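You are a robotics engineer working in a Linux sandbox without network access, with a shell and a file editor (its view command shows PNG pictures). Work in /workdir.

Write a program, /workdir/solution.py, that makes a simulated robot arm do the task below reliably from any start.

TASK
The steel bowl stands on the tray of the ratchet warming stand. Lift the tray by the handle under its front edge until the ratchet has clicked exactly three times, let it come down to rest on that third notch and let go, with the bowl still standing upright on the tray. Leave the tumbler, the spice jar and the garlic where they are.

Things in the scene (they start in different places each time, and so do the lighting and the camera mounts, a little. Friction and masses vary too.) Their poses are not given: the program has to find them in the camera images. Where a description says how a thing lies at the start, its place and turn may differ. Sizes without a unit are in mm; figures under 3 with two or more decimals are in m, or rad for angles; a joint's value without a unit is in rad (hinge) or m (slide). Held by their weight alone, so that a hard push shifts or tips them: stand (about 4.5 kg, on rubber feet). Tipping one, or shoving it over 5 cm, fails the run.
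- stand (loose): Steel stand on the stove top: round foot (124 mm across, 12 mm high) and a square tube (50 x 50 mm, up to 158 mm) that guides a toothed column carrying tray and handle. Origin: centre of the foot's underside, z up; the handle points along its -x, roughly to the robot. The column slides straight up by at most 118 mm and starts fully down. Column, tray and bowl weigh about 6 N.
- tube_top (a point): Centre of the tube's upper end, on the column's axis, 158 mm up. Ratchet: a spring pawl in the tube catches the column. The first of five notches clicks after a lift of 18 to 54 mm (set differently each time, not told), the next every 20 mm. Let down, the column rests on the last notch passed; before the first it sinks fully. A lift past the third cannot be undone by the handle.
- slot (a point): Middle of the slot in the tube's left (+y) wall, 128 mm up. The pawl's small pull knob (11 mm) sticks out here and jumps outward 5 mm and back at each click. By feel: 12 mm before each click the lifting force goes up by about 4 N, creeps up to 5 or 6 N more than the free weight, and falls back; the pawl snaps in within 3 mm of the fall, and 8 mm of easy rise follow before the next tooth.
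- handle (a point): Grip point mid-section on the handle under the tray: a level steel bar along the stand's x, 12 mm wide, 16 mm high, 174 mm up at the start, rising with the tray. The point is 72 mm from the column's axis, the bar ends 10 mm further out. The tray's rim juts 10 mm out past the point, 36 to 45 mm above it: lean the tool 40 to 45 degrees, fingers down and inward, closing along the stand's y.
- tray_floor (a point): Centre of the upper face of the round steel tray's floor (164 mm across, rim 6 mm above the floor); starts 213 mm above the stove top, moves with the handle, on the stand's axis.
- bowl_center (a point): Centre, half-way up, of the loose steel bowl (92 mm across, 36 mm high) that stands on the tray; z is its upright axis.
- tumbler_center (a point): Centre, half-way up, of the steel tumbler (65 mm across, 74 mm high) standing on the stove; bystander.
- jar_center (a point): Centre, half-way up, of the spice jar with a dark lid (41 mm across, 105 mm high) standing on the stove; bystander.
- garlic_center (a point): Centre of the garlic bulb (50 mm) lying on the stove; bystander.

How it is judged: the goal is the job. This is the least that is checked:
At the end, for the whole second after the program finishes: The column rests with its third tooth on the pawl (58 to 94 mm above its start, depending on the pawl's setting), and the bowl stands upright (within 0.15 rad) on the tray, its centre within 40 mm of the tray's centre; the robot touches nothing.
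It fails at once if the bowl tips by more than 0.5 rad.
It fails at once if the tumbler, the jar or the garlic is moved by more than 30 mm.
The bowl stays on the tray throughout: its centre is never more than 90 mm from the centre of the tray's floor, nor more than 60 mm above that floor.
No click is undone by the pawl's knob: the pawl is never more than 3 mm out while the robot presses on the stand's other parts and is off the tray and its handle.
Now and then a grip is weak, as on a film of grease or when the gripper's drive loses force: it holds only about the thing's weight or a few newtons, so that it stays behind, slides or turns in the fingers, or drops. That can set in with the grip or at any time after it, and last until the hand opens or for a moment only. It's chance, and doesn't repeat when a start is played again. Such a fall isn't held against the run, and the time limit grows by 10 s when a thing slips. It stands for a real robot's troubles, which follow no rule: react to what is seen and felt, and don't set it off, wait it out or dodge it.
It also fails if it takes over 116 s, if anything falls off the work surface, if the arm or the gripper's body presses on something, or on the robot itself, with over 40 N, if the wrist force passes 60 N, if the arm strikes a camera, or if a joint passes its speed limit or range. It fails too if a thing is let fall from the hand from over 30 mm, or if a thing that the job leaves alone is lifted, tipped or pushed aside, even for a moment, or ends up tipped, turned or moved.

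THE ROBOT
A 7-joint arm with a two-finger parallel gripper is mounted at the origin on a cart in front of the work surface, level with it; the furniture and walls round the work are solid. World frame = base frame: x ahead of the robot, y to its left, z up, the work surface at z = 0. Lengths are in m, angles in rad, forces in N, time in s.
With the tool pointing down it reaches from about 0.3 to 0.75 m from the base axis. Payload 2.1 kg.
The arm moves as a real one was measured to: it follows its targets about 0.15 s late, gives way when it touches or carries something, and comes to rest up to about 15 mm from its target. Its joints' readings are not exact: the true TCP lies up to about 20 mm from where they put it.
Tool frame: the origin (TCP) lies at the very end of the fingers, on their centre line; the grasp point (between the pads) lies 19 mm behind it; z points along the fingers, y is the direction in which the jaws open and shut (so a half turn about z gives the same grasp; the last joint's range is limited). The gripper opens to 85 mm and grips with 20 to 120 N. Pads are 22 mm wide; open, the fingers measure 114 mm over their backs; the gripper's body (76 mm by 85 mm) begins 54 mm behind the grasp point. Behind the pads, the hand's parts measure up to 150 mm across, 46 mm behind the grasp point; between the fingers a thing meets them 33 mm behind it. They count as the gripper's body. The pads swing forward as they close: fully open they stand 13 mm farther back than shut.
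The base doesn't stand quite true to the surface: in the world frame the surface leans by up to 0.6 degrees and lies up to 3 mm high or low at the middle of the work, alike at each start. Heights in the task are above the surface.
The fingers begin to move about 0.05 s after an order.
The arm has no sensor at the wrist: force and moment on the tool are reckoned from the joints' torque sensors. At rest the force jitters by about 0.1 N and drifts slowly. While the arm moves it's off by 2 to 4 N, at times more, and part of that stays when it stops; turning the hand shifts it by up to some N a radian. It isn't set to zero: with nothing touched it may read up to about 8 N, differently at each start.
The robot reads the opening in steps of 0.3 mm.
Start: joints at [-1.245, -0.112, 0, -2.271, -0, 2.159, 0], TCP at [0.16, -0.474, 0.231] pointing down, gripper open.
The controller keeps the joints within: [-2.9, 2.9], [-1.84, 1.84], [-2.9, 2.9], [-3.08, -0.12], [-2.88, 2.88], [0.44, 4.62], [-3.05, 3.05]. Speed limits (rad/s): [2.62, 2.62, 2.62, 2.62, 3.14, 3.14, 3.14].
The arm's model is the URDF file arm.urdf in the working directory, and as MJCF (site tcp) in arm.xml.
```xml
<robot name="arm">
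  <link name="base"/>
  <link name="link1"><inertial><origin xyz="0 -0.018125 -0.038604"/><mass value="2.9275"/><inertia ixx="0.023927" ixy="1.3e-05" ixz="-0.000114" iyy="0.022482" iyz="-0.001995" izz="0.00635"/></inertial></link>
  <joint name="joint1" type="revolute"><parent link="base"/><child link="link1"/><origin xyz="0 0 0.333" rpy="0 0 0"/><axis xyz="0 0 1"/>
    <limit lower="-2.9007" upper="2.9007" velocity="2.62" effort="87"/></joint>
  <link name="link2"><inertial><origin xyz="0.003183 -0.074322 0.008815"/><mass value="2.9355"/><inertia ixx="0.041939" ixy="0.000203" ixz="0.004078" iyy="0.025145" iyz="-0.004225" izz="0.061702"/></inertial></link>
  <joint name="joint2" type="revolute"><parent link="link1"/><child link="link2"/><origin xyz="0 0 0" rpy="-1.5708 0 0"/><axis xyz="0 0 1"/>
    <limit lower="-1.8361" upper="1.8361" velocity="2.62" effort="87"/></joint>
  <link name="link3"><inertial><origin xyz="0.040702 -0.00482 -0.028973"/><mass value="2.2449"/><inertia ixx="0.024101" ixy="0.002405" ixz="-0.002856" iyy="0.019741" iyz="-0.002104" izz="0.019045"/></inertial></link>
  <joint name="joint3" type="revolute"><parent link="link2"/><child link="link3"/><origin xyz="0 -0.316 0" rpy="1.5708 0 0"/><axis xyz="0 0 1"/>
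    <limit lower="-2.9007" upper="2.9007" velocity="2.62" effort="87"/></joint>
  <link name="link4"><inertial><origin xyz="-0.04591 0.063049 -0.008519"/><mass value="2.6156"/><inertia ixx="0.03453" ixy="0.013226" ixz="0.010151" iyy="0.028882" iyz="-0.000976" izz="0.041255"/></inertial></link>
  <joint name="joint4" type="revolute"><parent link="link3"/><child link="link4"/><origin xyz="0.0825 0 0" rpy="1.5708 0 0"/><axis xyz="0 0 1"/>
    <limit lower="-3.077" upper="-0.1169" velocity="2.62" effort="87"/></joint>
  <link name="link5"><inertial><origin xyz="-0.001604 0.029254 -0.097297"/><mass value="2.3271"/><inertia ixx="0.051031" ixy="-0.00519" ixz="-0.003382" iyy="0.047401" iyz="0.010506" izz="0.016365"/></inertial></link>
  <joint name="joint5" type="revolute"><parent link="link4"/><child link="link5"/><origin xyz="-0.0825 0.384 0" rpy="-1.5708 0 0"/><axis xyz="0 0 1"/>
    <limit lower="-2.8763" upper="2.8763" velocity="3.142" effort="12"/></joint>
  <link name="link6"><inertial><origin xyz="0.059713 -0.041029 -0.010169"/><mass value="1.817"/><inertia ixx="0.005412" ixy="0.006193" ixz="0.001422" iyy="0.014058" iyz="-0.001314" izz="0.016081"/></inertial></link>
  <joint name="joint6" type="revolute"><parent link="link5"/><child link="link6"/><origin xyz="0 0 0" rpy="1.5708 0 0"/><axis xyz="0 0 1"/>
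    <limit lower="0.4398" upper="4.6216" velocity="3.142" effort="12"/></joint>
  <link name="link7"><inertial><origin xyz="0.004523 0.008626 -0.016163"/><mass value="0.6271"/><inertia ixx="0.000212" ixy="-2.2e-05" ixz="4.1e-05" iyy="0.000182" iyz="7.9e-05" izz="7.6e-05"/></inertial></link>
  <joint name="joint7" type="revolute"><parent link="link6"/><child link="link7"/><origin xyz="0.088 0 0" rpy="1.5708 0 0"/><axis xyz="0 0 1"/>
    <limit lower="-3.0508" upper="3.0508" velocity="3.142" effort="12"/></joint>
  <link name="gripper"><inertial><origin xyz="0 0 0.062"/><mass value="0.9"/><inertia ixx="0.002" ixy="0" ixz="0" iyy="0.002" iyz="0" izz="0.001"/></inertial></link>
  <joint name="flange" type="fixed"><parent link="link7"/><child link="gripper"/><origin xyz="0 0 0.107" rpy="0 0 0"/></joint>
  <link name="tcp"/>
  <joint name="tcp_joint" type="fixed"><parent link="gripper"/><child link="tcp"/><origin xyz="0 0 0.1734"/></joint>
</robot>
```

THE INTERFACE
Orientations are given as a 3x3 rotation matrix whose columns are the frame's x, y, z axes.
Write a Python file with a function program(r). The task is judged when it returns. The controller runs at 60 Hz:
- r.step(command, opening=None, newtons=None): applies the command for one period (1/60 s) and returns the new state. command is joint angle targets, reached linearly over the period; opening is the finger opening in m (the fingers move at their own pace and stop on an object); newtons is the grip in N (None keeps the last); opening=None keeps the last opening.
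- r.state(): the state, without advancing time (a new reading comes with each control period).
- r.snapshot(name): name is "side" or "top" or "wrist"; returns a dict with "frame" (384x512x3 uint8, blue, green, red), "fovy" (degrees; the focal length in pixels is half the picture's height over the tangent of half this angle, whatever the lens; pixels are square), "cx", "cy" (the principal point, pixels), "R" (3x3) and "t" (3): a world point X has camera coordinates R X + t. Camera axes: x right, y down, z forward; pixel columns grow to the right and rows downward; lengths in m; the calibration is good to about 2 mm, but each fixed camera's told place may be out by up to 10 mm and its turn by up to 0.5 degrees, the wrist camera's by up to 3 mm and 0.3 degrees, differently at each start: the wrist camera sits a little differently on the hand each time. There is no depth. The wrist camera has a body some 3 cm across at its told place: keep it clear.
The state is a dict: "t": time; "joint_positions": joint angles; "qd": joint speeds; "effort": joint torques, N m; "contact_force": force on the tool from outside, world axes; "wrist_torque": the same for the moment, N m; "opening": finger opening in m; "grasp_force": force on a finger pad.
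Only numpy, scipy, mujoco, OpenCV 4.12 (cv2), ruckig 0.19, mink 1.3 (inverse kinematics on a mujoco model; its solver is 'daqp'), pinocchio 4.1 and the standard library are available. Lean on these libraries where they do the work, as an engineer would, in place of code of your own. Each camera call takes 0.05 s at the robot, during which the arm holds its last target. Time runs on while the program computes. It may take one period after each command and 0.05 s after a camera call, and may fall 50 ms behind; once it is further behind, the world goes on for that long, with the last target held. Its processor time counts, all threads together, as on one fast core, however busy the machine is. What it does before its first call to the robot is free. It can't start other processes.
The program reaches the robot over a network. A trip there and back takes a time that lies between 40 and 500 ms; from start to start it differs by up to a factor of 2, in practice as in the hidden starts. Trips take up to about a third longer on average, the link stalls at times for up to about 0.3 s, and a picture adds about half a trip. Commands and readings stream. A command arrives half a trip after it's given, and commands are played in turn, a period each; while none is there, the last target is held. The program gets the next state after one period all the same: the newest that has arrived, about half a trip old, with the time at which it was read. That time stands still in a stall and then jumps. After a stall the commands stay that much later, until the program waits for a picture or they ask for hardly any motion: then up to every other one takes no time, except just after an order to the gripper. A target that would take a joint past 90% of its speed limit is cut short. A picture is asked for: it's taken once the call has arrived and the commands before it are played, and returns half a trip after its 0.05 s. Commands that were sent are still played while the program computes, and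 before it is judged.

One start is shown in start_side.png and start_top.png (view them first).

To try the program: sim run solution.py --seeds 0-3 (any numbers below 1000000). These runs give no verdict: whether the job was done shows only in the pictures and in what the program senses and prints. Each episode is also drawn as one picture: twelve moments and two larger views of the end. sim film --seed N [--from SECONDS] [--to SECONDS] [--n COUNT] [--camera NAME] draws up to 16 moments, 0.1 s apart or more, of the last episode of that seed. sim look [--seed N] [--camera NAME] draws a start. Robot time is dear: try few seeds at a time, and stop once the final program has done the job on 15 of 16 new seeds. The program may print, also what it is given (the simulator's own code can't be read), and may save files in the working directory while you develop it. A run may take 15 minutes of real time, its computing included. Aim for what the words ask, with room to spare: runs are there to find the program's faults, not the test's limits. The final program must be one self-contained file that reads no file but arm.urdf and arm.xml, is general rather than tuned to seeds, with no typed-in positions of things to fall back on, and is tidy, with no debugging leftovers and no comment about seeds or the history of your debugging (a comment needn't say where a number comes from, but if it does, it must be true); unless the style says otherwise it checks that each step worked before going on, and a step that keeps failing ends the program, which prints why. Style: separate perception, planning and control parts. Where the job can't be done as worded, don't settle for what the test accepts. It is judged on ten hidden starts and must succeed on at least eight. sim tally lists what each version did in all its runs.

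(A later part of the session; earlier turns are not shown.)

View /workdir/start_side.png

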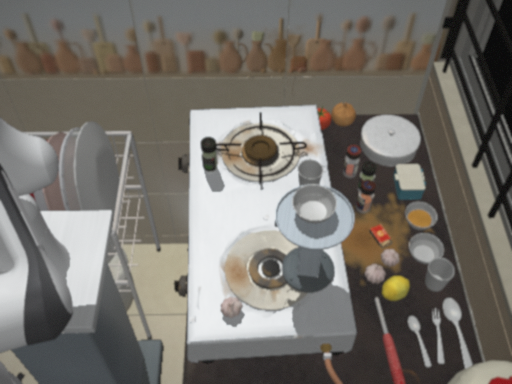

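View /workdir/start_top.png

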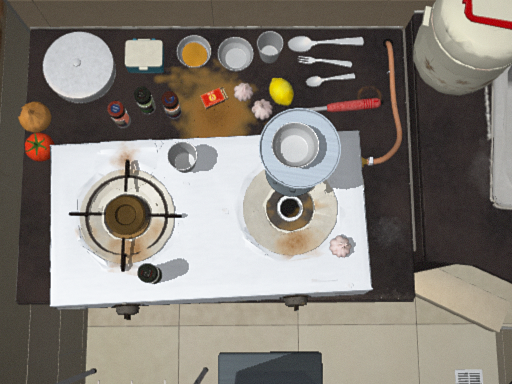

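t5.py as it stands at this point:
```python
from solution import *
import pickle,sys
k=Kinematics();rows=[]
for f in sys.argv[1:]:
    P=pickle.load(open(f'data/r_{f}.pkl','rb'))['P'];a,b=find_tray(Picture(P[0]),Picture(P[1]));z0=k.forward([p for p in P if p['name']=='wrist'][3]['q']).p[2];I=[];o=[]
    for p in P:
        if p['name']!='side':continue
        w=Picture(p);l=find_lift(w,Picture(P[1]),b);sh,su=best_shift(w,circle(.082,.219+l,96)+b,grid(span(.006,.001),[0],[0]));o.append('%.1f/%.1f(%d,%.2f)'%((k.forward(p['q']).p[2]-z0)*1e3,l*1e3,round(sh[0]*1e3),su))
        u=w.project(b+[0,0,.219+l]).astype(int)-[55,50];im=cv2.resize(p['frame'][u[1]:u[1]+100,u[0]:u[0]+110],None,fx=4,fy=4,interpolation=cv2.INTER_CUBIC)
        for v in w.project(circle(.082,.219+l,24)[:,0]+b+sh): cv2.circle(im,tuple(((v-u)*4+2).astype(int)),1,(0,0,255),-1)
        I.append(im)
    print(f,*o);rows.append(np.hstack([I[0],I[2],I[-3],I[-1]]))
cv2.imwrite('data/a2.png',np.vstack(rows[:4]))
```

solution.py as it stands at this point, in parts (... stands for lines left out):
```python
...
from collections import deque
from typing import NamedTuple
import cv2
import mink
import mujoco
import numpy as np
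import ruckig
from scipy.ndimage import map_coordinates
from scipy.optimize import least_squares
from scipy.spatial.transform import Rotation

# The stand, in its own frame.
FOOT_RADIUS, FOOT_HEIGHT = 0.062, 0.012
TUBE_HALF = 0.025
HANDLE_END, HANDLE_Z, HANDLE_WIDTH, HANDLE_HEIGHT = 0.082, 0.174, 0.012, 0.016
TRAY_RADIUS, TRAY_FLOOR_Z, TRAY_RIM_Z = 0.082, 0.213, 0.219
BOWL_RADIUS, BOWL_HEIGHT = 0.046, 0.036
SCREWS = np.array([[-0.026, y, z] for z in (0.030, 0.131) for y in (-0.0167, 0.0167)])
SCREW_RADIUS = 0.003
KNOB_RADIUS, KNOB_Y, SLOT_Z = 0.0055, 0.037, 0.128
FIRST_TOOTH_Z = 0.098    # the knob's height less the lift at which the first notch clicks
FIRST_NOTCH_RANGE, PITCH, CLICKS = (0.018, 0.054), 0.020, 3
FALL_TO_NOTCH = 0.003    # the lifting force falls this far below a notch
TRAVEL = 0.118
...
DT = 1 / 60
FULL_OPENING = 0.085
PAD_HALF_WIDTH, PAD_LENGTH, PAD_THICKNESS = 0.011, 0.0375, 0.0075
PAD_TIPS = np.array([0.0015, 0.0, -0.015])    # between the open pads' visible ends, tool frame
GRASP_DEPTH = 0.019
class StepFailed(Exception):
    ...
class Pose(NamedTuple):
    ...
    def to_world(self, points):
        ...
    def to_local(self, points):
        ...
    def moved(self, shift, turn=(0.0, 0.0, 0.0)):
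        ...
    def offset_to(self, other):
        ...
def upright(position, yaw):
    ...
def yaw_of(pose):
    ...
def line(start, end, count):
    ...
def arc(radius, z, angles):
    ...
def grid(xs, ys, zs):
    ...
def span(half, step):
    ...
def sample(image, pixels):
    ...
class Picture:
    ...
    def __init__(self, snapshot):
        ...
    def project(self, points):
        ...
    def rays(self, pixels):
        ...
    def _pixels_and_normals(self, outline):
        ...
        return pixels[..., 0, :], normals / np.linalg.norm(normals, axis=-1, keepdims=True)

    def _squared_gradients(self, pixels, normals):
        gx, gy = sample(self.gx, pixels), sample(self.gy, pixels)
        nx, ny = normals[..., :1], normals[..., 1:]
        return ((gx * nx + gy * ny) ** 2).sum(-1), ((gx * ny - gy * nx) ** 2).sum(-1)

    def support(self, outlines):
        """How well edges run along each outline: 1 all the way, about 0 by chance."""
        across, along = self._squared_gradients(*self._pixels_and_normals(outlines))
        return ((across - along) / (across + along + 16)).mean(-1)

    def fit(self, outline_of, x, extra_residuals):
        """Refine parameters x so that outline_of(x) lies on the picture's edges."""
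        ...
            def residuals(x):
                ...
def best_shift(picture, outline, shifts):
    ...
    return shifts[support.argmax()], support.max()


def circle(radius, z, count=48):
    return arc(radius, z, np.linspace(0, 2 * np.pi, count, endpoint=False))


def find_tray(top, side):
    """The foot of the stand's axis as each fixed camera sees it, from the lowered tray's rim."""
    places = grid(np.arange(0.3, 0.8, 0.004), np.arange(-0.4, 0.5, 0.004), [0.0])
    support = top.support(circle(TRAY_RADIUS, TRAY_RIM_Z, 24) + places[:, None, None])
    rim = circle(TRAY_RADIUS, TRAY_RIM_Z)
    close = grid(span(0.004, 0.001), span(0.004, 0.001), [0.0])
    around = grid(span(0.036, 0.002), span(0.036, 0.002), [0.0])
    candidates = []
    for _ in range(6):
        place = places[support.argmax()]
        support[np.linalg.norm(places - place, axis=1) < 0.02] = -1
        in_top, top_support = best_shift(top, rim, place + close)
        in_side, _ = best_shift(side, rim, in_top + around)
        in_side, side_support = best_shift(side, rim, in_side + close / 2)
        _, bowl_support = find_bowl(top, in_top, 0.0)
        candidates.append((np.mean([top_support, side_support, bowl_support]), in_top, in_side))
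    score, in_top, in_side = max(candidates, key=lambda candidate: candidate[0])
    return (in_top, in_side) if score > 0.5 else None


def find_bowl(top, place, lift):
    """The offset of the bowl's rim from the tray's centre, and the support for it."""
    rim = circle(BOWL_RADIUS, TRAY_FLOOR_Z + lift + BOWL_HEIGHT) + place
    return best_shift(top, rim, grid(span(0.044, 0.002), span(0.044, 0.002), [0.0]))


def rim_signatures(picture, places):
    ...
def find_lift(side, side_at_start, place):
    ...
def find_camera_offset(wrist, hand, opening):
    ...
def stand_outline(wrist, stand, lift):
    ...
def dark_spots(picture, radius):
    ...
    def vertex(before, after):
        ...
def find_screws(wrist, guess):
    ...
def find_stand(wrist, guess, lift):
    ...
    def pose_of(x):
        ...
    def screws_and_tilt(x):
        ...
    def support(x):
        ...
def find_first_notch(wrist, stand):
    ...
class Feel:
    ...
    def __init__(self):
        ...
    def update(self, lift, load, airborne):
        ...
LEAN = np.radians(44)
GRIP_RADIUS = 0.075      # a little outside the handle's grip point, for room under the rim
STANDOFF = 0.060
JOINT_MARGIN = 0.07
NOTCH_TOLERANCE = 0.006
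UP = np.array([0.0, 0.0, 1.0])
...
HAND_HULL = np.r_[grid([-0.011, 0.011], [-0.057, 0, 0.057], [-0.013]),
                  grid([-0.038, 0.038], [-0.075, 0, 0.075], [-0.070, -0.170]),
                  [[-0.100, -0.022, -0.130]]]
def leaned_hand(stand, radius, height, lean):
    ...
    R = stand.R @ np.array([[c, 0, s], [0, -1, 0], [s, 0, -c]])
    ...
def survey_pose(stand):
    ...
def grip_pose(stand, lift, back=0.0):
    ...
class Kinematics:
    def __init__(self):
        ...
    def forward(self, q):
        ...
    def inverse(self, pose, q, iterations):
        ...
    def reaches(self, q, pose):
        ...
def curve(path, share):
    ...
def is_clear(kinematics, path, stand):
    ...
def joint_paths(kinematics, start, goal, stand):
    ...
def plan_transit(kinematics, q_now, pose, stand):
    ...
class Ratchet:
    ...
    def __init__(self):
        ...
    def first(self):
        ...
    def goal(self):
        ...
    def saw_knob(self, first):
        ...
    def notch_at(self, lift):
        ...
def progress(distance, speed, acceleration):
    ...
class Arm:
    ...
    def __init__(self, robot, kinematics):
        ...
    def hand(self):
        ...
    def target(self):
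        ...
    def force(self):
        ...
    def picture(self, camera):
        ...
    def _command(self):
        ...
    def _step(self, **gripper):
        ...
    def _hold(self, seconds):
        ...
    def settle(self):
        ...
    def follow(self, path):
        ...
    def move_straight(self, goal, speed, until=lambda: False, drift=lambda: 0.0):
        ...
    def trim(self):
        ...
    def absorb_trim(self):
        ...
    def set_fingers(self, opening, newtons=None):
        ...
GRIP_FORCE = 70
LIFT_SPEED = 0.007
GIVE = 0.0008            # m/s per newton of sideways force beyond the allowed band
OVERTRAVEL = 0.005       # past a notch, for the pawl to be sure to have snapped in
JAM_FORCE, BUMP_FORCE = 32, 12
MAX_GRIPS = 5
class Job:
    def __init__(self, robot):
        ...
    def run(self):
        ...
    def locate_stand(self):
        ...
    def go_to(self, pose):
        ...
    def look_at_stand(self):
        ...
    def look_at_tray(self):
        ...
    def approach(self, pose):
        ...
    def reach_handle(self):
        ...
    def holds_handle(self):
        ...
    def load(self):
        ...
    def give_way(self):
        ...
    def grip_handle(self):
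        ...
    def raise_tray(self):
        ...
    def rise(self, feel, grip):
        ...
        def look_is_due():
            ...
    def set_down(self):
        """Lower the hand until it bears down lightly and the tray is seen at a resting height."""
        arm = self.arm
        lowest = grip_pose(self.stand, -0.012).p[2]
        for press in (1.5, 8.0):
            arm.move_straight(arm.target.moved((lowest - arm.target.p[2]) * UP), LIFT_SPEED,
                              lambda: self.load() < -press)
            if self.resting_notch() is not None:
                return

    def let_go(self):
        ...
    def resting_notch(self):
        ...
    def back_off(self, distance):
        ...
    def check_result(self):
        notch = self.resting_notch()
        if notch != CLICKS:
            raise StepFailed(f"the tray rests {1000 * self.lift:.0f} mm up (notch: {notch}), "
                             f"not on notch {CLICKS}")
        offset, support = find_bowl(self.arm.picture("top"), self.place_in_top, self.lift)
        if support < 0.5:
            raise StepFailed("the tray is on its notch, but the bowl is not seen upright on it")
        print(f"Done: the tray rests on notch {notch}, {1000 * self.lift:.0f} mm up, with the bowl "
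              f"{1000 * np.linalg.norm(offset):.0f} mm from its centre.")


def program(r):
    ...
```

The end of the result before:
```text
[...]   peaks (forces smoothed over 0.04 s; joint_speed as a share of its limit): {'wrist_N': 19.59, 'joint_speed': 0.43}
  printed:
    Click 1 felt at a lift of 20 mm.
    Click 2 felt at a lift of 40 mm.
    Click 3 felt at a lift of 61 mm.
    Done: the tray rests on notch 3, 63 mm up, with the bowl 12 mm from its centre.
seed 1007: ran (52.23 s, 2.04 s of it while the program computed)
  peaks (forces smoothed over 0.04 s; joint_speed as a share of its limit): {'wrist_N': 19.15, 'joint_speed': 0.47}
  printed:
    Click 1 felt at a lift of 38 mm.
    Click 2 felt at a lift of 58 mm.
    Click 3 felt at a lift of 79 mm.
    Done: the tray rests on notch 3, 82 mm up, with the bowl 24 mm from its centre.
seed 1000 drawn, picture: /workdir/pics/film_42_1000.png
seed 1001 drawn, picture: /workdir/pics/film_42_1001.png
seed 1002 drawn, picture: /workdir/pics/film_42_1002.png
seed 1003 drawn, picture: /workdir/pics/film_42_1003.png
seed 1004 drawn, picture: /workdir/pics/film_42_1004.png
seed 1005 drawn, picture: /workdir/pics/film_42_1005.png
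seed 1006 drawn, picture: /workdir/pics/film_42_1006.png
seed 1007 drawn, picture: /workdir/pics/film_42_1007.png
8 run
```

```bash
cd /workdir; cat > t8.py <<'E'
from solution import *
import pickle
cols=[]
for f in (55683,96303,10016,46227,19874,96521,101,38486):
    P=pickle.load(open(f'data/r_{f}.pkl','rb'))['P'];a,b=find_tray(Picture(P[0]),Picture(P[1]));l=find_lift(Picture(P[-2]),Picture(P[1]),b);I=[]
    for p,L in((P[0],0),(P[-1],l)):
        w=Picture(p);o,su=find_bowl(w,a,L);print(f,o,round(su,2))
        u=w.project(a+[0,0,.219+L]).astype(int)-50;im=cv2.resize(p['frame'][u[1]:u[1]+100,u[0]:u[0]+100],None,fx=4,fy=4,interpolation=cv2.INTER_CUBIC)
        for v in w.project(circle(.046,.249+L,24)[:,0]+a+o): cv2.circle(im,tuple(((v-u)*4+2).astype(int)),2,(0,0,255),-1)
        I.append(im)
    cols.append(np.vstack(I))
cv2.imwrite('data/a0.png',np.hstack(cols[:4]))
cv2.imwrite('data/a1.png',np.vstack([np.hstack([cv2.resize(cv2.imread(f'pics/film_42_{1000+2*i+j}.png')[675:],None,fx=.75,fy=.75) for j in(0,1)]) for i in range(4)]))
E
python3 t8.py
```

View /workdir/data/a0.png

View /workdir/data/a1.png

```text
55683 [-0.016 -0.016  0.   ] 0.89
55683 [-0.018 -0.018  0.   ] 0.87
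96303 [0.002 0.01  0.   ] 0.9
96303 [-0.006  0.02   0.   ] 0.89
10016 [-0.018 -0.006  0.   ] 0.9
10016 [-0.006  0.002  0.   ] 0.87
46227 [ 0.004 -0.008  0.   ] 0.8
46227 [ 0.002 -0.006  0.   ] 0.76
19874 [-0.006  0.014  0.   ] 0.9
19874 [-0.006  0.012  0.   ] 0.89
96521 [-0.008  0.008  0.   ] 0.96
96521 [-0.008  0.01   0.   ] 0.96
101 [ 0.01  -0.014  0.   ] 0.9
101 [ 0.01  -0.014  0.   ] 0.87
38486 [-0.008  0.004  0.   ] 0.89
38486 [-0.012  0.004  0.   ] 0.88
```

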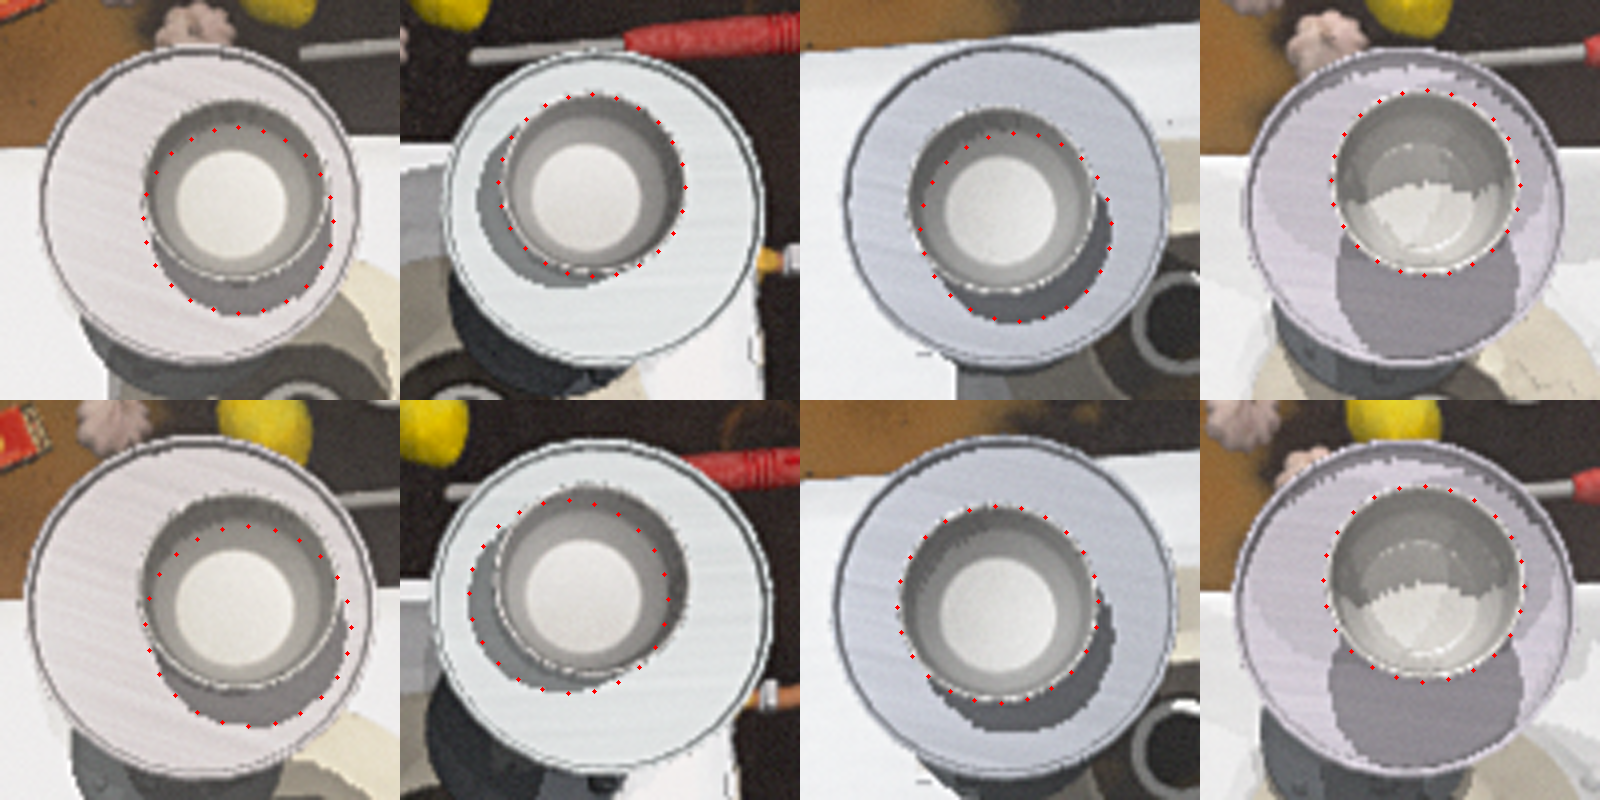

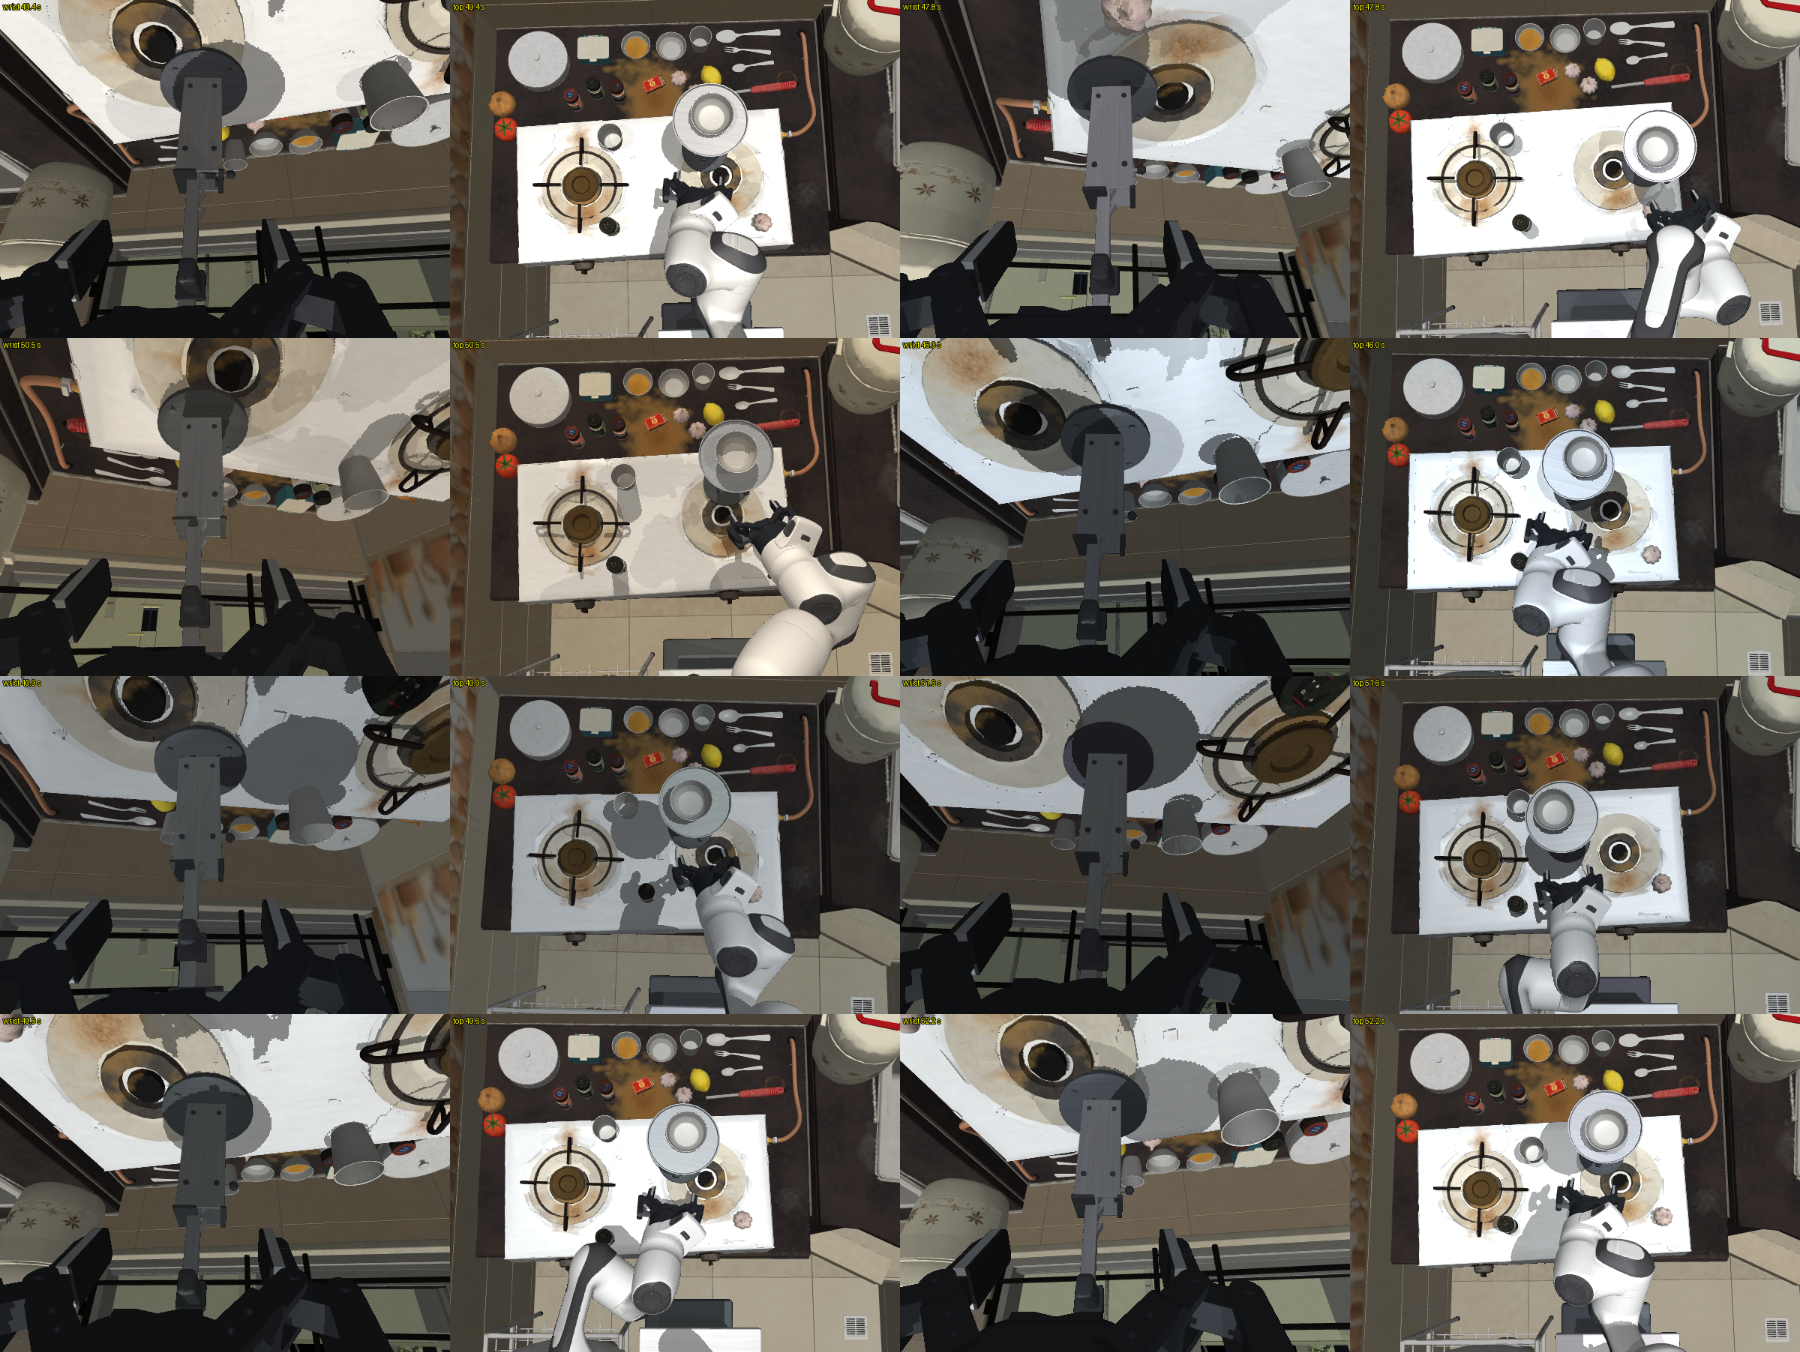

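```bash
cd /workdir; cat solution.py wrap.py > dev.py; sim run dev.py --seeds 1004; f=$(ls -t data/r_* | head -1 | sed 's/[^0-9]//g'); python3 pl.py $f; python3 t5.py $f
```

View /workdir/data/a0.png

View /workdir/data/a2.png

```text
seed 1004: ran (40.81 s, 2.02 s of it while the program computed)
  peaks (forces smoothed over 0.04 s; joint_speed as a share of its limit): {'wrist_N': 19.24, 'joint_speed': 0.46}
  printed:
      [15.4] reach_handle True q[ 0.66  0.16 -0.81 -2.62 -0.79  3.61  0.55] p[0.63 0.06] dyaw 0.12 cam [-0.92  0.11  2.45] knob [21. 21. 21. 21.] trip 0.32
    Click 1 felt at a lift of 17 mm.
    Click 2 felt at a lift of 36 mm.
    Click 3 felt at a lift of 57 mm.
      [30.9] raise_tray 68.5
    Done: the tray rests on notch 3, 62 mm up, with the bowl 10 mm from its centre.
    data/r_8795.pkl
seed 1004 drawn, picture: /workdir/pics/film_43_1004.png
1 run
8795 62.4/0.0(0,0.72) 9.8/9.0(-1,0.77) 29.5/29.5(-1,0.74) 47.3/50.0(-6,0.78) 64.4/68.5(-2,0.77) 58.4/62.0(-1,0.79) 61.0/62.0(-1,0.79) 62.5/62.0(-1,0.74)
```

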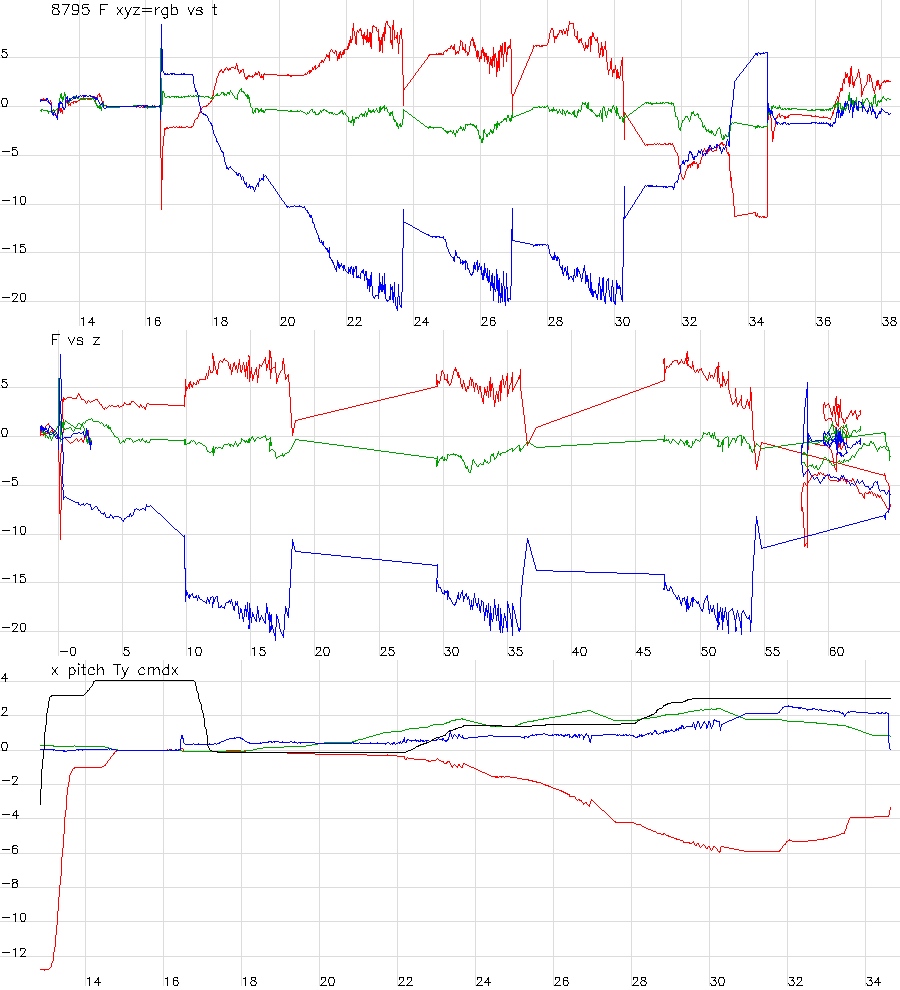

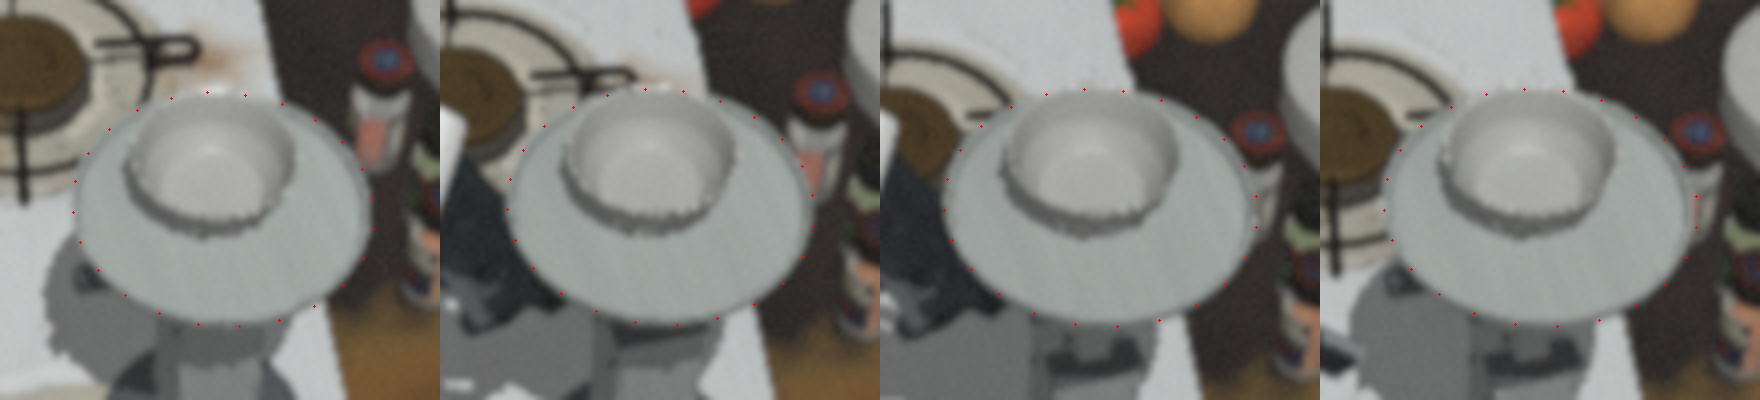

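```bash
cd /workdir; python3 - <<'E'
s=open('solution.py').read()
def rep(a,b):
    global s
    assert s.count(a)==1,a
    s=s.replace(a,b)
rep("lambda: self.load() < -press)","lambda: self.load() < -press, self.give_way)")
rep("BOWL_RADIUS, BOWL_HEIGHT = 0.046, 0.036","BOWL_RADIUS, BOWL_BOTTOM_RADIUS, BOWL_HEIGHT = 0.046, 0.028, 0.036")
rep('''    """The offset of the bowl's rim from the tray's centre, and the support for it."""
    rim = circle(BOWL_RADIUS, TRAY_FLOOR_Z + lift + BOWL_HEIGHT) + place
    return best_shift(top, rim,''','''    """The upright bowl's offset from the tray's centre, and the support for its rim and bottom."""
    bowl = np.r_[circle(BOWL_RADIUS, TRAY_FLOOR_Z + lift + BOWL_HEIGHT, 36),
                 circle(BOWL_BOTTOM_RADIUS, TRAY_FLOOR_Z + lift, 24)]
    return best_shift(top, bowl + place,''')
rep('''        if support < 0.5:
            raise StepFailed("the tray is on its notch, but the bowl is not seen upright on it")''','''        if support < 0.5 or np.linalg.norm(offset) > 0.04:
            raise StepFailed("the bowl is not seen upright near the middle of the raised tray")''')
open('solution.py','w').write(s)
E
awk 'length>100' solution.py; python3 t8.py; python3 - <<'E'
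import sys;sys.path.insert(0,'/workdir')
from solution import *
import pickle,glob
for f in glob.glob('/workdir/data/r_*'):
    P=pickle.load(open(f,'rb'))['P'];a,b=find_tray(Picture(P[0]),Picture(P[1]));print(a[:2].round(3),b[:2].round(3),round(find_bowl(Picture(P[0]),a,0)[1],2))
E
```

```text
55683 [ 4.16333634e-17 -1.40000000e-02  0.00000000e+00] 0.93
55683 [-0.002 -0.014  0.   ] 0.93
96303 [0.002 0.01  0.   ] 0.91
96303 [0.002 0.01  0.   ] 0.91
10016 [-6.00000000e-03  4.16333634e-17  0.00000000e+00] 0.91
10016 [-6.00000000e-03  4.16333634e-17  0.00000000e+00] 0.91
46227 [ 0.006 -0.008  0.   ] 0.68
46227 [ 0.004 -0.008  0.   ] 0.67
19874 [-0.006  0.012  0.   ] 0.9
19874 [-0.006  0.012  0.   ] 0.89
96521 [-0.006  0.008  0.   ] 0.93
96521 [-0.002  0.006  0.   ] 0.88
101 [ 0.012 -0.016  0.   ] 0.71
101 [ 0.01  -0.016  0.   ] 0.7
38486 [ 0.002 -0.002  0.   ] 0.9
38486 [ 4.16333634e-17 -4.00000000e-03  0.00000000e+00] 0.92
[ 0.631 -0.067] [ 0.631 -0.071] 0.91
[0.495 0.109] [0.507 0.115] 0.9
[0.587 0.092] [0.578 0.065] 0.91
[0.557 0.148] [0.554 0.143] 0.93
[0.62  0.044] [0.626 0.045] 0.9
[0.504 0.101] [0.5   0.103] 0.94
[0.604 0.127] [0.602 0.135] 0.92
[0.624 0.02 ] [0.627 0.022] 0.71
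[0.623 0.015] [0.639 0.028] 0.68
[0.601 0.051] [0.612 0.03 ] 0.9
[0.566 0.074] [0.574 0.066] 0.92
[ 0.628 -0.067] [ 0.612 -0.063] 0.88
[0.62  0.037] [0.62  0.041] 0.93
[ 0.639 -0.028] [ 0.642 -0.024] 0.91
```

```bash
cd /workdir; sim run solution.py --seeds 2000-2007
```

```text
seed 2000: ran (45.16 s, 2.2 s of it while the program computed)
  peaks (forces smoothed over 0.04 s; joint_speed as a share of its limit): {'wrist_N': 19.35, 'joint_speed': 0.45}
  printed:
    Click 1 felt at a lift of 32 mm.
    Click 2 felt at a lift of 53 mm.
    Click 3 felt at a lift of 73 mm.
    Done: the tray rests on notch 3, 76 mm up, with the bowl 10 mm from its centre.
seed 2001: ran (49.55 s, 2.21 s of it while the program computed)
  peaks (forces smoothed over 0.04 s; joint_speed as a share of its limit): {'wrist_N': 19.02, 'joint_speed': 0.46}
  printed:
    Click 1 felt at a lift of 42 mm.
    Click 2 felt at a lift of 65 mm.
    Click 3 felt at a lift of 83 mm.
    Done: the tray rests on notch 3, 87 mm up, with the bowl 15 mm from its centre.
seed 2002: ran (46.36 s, 1.96 s of it while the program computed)
  peaks (forces smoothed over 0.04 s; joint_speed as a share of its limit): {'wrist_N': 19.02, 'joint_speed': 0.46}
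  printed:
    Click 1 felt at a lift of 21 mm.
    Click 2 felt at a lift of 41 mm.
    Click 3 felt at a lift of 63 mm.
    Done: the tray rests on notch 3, 66 mm up, with the bowl 13 mm from its centre.
seed 2003: ran (114.74 s, 2.9 s of it while the program computed)
  peaks (forces smoothed over 0.04 s; joint_speed as a share of its limit): {'wrist_N': 7.87, 'joint_speed': 0.43}
  printed:
    The grip slipped: the tray is 8 mm behind the hand.
    The grip slipped: the tray is 8 mm behind the hand.
    The grip slipped: the tray is 7 mm behind the hand.
    The grip slipped: the tray is 8 mm behind the hand.
    The grip slipped: the tray is 8 mm behind the hand.
    Stopped: the tray rests -0 mm up (notch: 0), not on notch 3.
seed 2004: ran (46.68 s, 2.2 s of it while the program computed)
  peaks (forces smoothed over 0.04 s; joint_speed as a share of its limit): {'wrist_N': 18.56, 'joint_speed': 0.45}
  printed:
    Click 1 felt at a lift of 39 mm.
    Click 2 felt at a lift of 60 mm.
    Click 3 felt at a lift of 80 mm.
    Done: the tray rests on notch 3, 82 mm up, with the bowl 8 mm from its centre.
seed 2005: ran (44.03 s, 2.17 s of it while the program computed)
  peaks (forces smoothed over 0.04 s; joint_speed as a share of its limit): {'wrist_N': 18.64, 'joint_speed': 0.47}
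  printed:
    Click 1 felt at a lift of 28 mm.
    Click 2 felt at a lift of 50 mm.
    Click 3 felt at a lift of 70 mm.
    Done: the tray rests on notch 3, 72 mm up, with the bowl 6 mm from its centre.
seed 2006: ran (47.57 s, 2.17 s of it while the program computed)
  peaks (forces smoothed over 0.04 s; joint_speed as a share of its limit): {'wrist_N': 18.85, 'joint_speed': 0.46}
  printed:
    Click 1 felt at a lift of 40 mm.
    Click 2 felt at a lift of 60 mm.
    Click 3 felt at a lift of 81 mm.
    Done: the tray rests on notch 3, 82 mm up, with the bowl 7 mm from its centre.
seed 2007: ran (50.29 s, 2.18 s of it while the program computed)
  peaks (forces smoothed over 0.04 s; joint_speed as a share of its limit): {'wrist_N': 19.11, 'joint_speed': 0.47}
  printed:
    Click 1 felt at a lift of 29 mm.
    Click 2 felt at a lift of 50 mm.
    Click 3 felt at a lift of 68 mm.
    Done: the tray rests on notch 3, 71 mm up, with the bowl 6 mm from its centre.
seed 2000 drawn, picture: /workdir/pics/film_51_2000.png
seed 2001 drawn, picture: /workdir/pics/film_51_2001.png
seed 2002 drawn, picture: /workdir/pics/film_51_2002.png
seed 2003 drawn, picture: /workdir/pics/film_51_2003.png
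seed 2004 drawn, picture: /workdir/pics/film_51_2004.png
seed 2005 drawn, picture: /workdir/pics/film_51_2005.png
seed 2006 drawn, picture: /workdir/pics/film_51_2006.png
seed 2007 drawn, picture: /workdir/pics/film_51_2007.png
8 run
```

```bash
cd /workdir; (cat solution.py wrap.py; echo "MAX_GRIPS=1") > dev.py; sim run dev.py --seeds 2003; f=$(ls -t data/r_* | head -1 | sed 's/[^0-9]//g'); python3 t5.py $f
```

View /workdir/data/a2.png

```text
seed 2003: ran (36.33 s, 2.17 s of it while the program computed)
  peaks (forces smoothed over 0.04 s; joint_speed as a share of its limit): {'wrist_N': 7.82, 'joint_speed': 0.43}
  printed:
      [17.9] reach_handle True q[ 1.   -0.38 -1.06 -2.66 -2.71  3.15  2.21] p[0.49 0.1 ] dyaw 0.15 cam [-1.01 -1.46 -2.42] knob [53.5 54.  53.5 53.5] trip 0.34
    The grip slipped: the tray is 7 mm behind the hand.
      [24.7] raise_tray 14.5
    Stopped: the tray rests 0 mm up (notch: 0), not on notch 3.
    data/r_54084.pkl
seed 2003 drawn, picture: /workdir/pics/film_52_2003.png
1 run
54084 69.4/0.0(0,0.71) 11.2/9.5(-2,0.69) 22.1/14.5(-3,0.66) -0.0/0.0(0,0.72) -1.9/0.0(-1,0.72) -4.3/0.0(-1,0.71)
```

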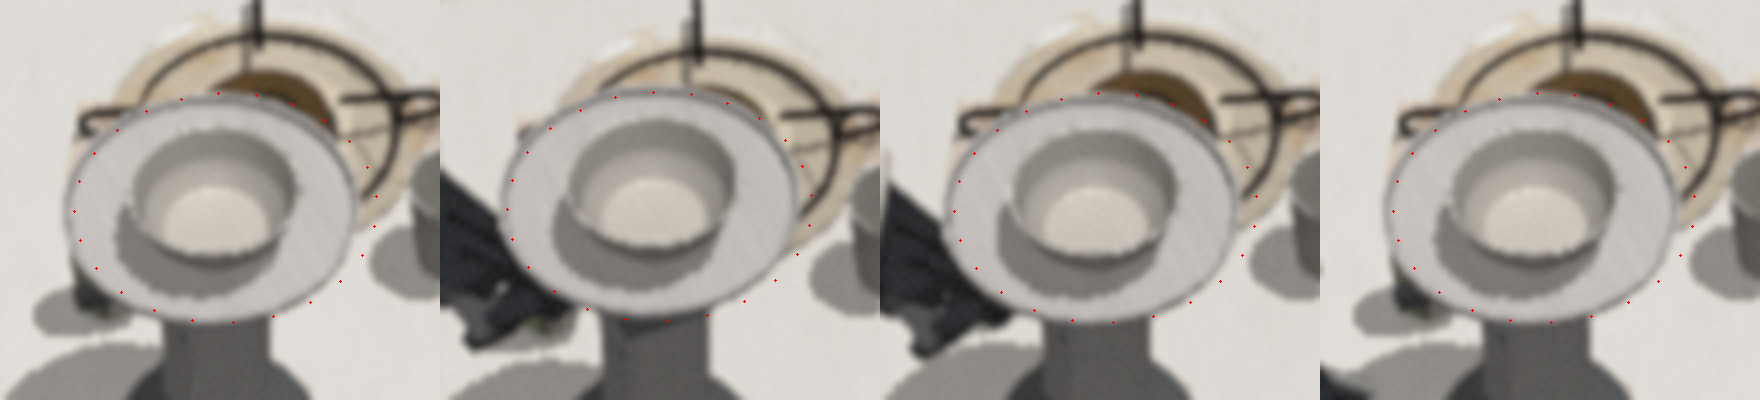

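```bash
cd /workdir; mkdir -p data/side; for s in $(seq 10 54); do p=$(sim look --seed $s --camera side | sed 's/picture: //'); cp $p data/side/$s.png; done
python3 - <<'E'
s=open('solution.py').read()
def rep(a,b):
    global s
    assert s.count(a)==1,a
    s=s.replace(a,b)
rep('''    def support(self, outlines):
        """How well edges run along each outline: 1 all the way, about 0 by chance."""''','''    def support(self, outlines, faint=4.0):
        """How well edges run along each outline: 1 all the way, about 0 by chance.

        An edge with a gradient of `faint` counts half.
        """''')
rep("along + 16)","along + faint ** 2)")
rep('''def find_tray(top, side):''','''def centre_on_rim(picture, place):
    """Sharpen a place of the lowered tray: strong edges on the rim, a plain floor inside it."""
    places = place + grid(span(0.014, 0.001), span(0.014, 0.001), [0.0])

    def support(inset):
        ring = circle(TRAY_RADIUS - inset, TRAY_RIM_Z)
        return picture.support(ring + places[:, None, None], faint=15.0)

    return places[(support(0.0) + support(0.003) - support(0.011)).argmax()]


def find_tray(top, side):''')
rep('''        in_side, _ = best_shift(side, rim, in_top + around)
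        in_side, side_support = best_shift(side, rim, in_side + close / 2)
''','''        in_side, side_support = best_shift(side, rim, in_top + around)
''')
rep("span(0.036, 0.002), span(0.036, 0.002)","span(0.04, 0.002), span(0.04, 0.002)")
rep("return (in_top, in_side) if score","return (centre_on_rim(top, in_top), centre_on_rim(side, in_side)) if score")
open('solution.py','w').write(s)
E
cat > t9.py <<'E'
from solution import *
import pickle,glob
I=[];L=[]
for f in sorted(glob.glob('data/r_*')):
    P=pickle.load(open(f,'rb'))['P'];L.append((P[1],find_tray(Picture(P[0]),Picture(P[1]))[1]))
for f in sorted(glob.glob('data/side/*')):
    p=dict(P[1],frame=cv2.resize(cv2.imread(f),(512,384)));w=Picture(p);G=grid(np.arange(.44,.7,.003),np.arange(-.16,.2,.003),[0]);O=circle(.082,.219)+G[:,None,None];b=G[(w.support(O)+w.support(O,15)).argmax()];L.append((p,centre_on_rim(w,b)))
for p,b in L:
    w=Picture(p);u=w.project(b+[0,0,.219]).astype(int)-[48,38];im=cv2.resize(p['frame'][u[1]:u[1]+76,u[0]:u[0]+96],None,fx=2.5,fy=2.5,interpolation=cv2.INTER_CUBIC)
    for v in w.project(circle(.082,.219,16)[:,0]+b): cv2.circle(im,tuple(((v-u)*2.5+1.25).astype(int)),2,(0,0,255),-1)
    I.append(im)
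I+=[I[0]*0]*8
cv2.imwrite('data/a0.png',np.vstack([np.hstack(I[i:i+8]) for i in range(0,len(L),8)]))
E
python3 t9.py; python3 t5.py 54084 8795 46227 101 19874 55683 96303 10016 96521 38486 81860 82059 | sed 's/([^)]*)//g'
```

View /workdir/data/a0.png

```text
54084 69.4/0.0 11.2/9.5 22.1/20.0 -0.0/0.0 -1.9/0.0 -4.3/0.0
8795 62.4/0.0 9.8/9.5 29.5/29.5 47.3/49.5 64.4/68.5 58.4/61.5 61.0/61.5 62.5/61.5
46227 63.3/0.0 11.1/9.5 20.4/20.0 37.3/35.0 57.0/54.0 80.5/76.5 73.3/72.0 68.0/72.5 70.0/72.5
101 68.8/0.0 11.7/8.5 22.8/20.5 44.9/42.0 65.8/62.0 85.8/82.0 75.4/72.5 65.3/72.5 64.9/72.5
19874 71.7/0.0 10.9/10.0 21.2/20.0 31.2/30.0 40.1/39.0 60.8/59.0 81.6/80.0 101.8/101.0 91.2/90.5 88.2/90.0 88.6/89.5
55683 65.2/0.0 12.0/10.0 23.5/20.5 35.4/32.5 43.6/41.5 65.5/63.0 85.3/81.5 106.4/103.0 95.7/93.5 88.5/93.0 86.7/93.0
96303 64.4/0.0 11.5/9.0 22.4/19.0 49.2/45.5 69.5/65.5 89.5/85.0 78.8/75.5 70.4/75.5 71.1/75.5
10016 61.8/0.0 11.9/10.0 33.9/32.5 53.3/51.0 73.5/72.5 63.7/62.0 64.6/62.0 62.1/64.5
96521 63.1/0.0 10.5/8.0 18.6/17.5 40.5/39.5 60.3/59.5 80.5/79.5 69.7/69.5 68.3/69.0 62.9/69.5
38486 67.8/0.0 12.4/10.0 24.1/21.5 31.9/17.5 17.4/0.0 16.9/0.0 13.7/10.0 25.7/21.5 36.2/32.5 58.0/54.0 77.9/55.5 63.1/44.0 61.7/44.0 54.1/53.0 75.7/74.5 96.2/94.5 85.6/84.5 76.5/84.5 77.0/84.5
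81860 62.5/0.0 9.8/9.5 30.8/30.0 50.8/50.5 70.9/70.5 61.7/61.0 55.9/61.0
82059 71.2/0.0 12.2/10.5 23.9/22.5 45.8/45.5 66.0/66.5 86.8/87.5 71.5/78.5 70.6/78.0
```

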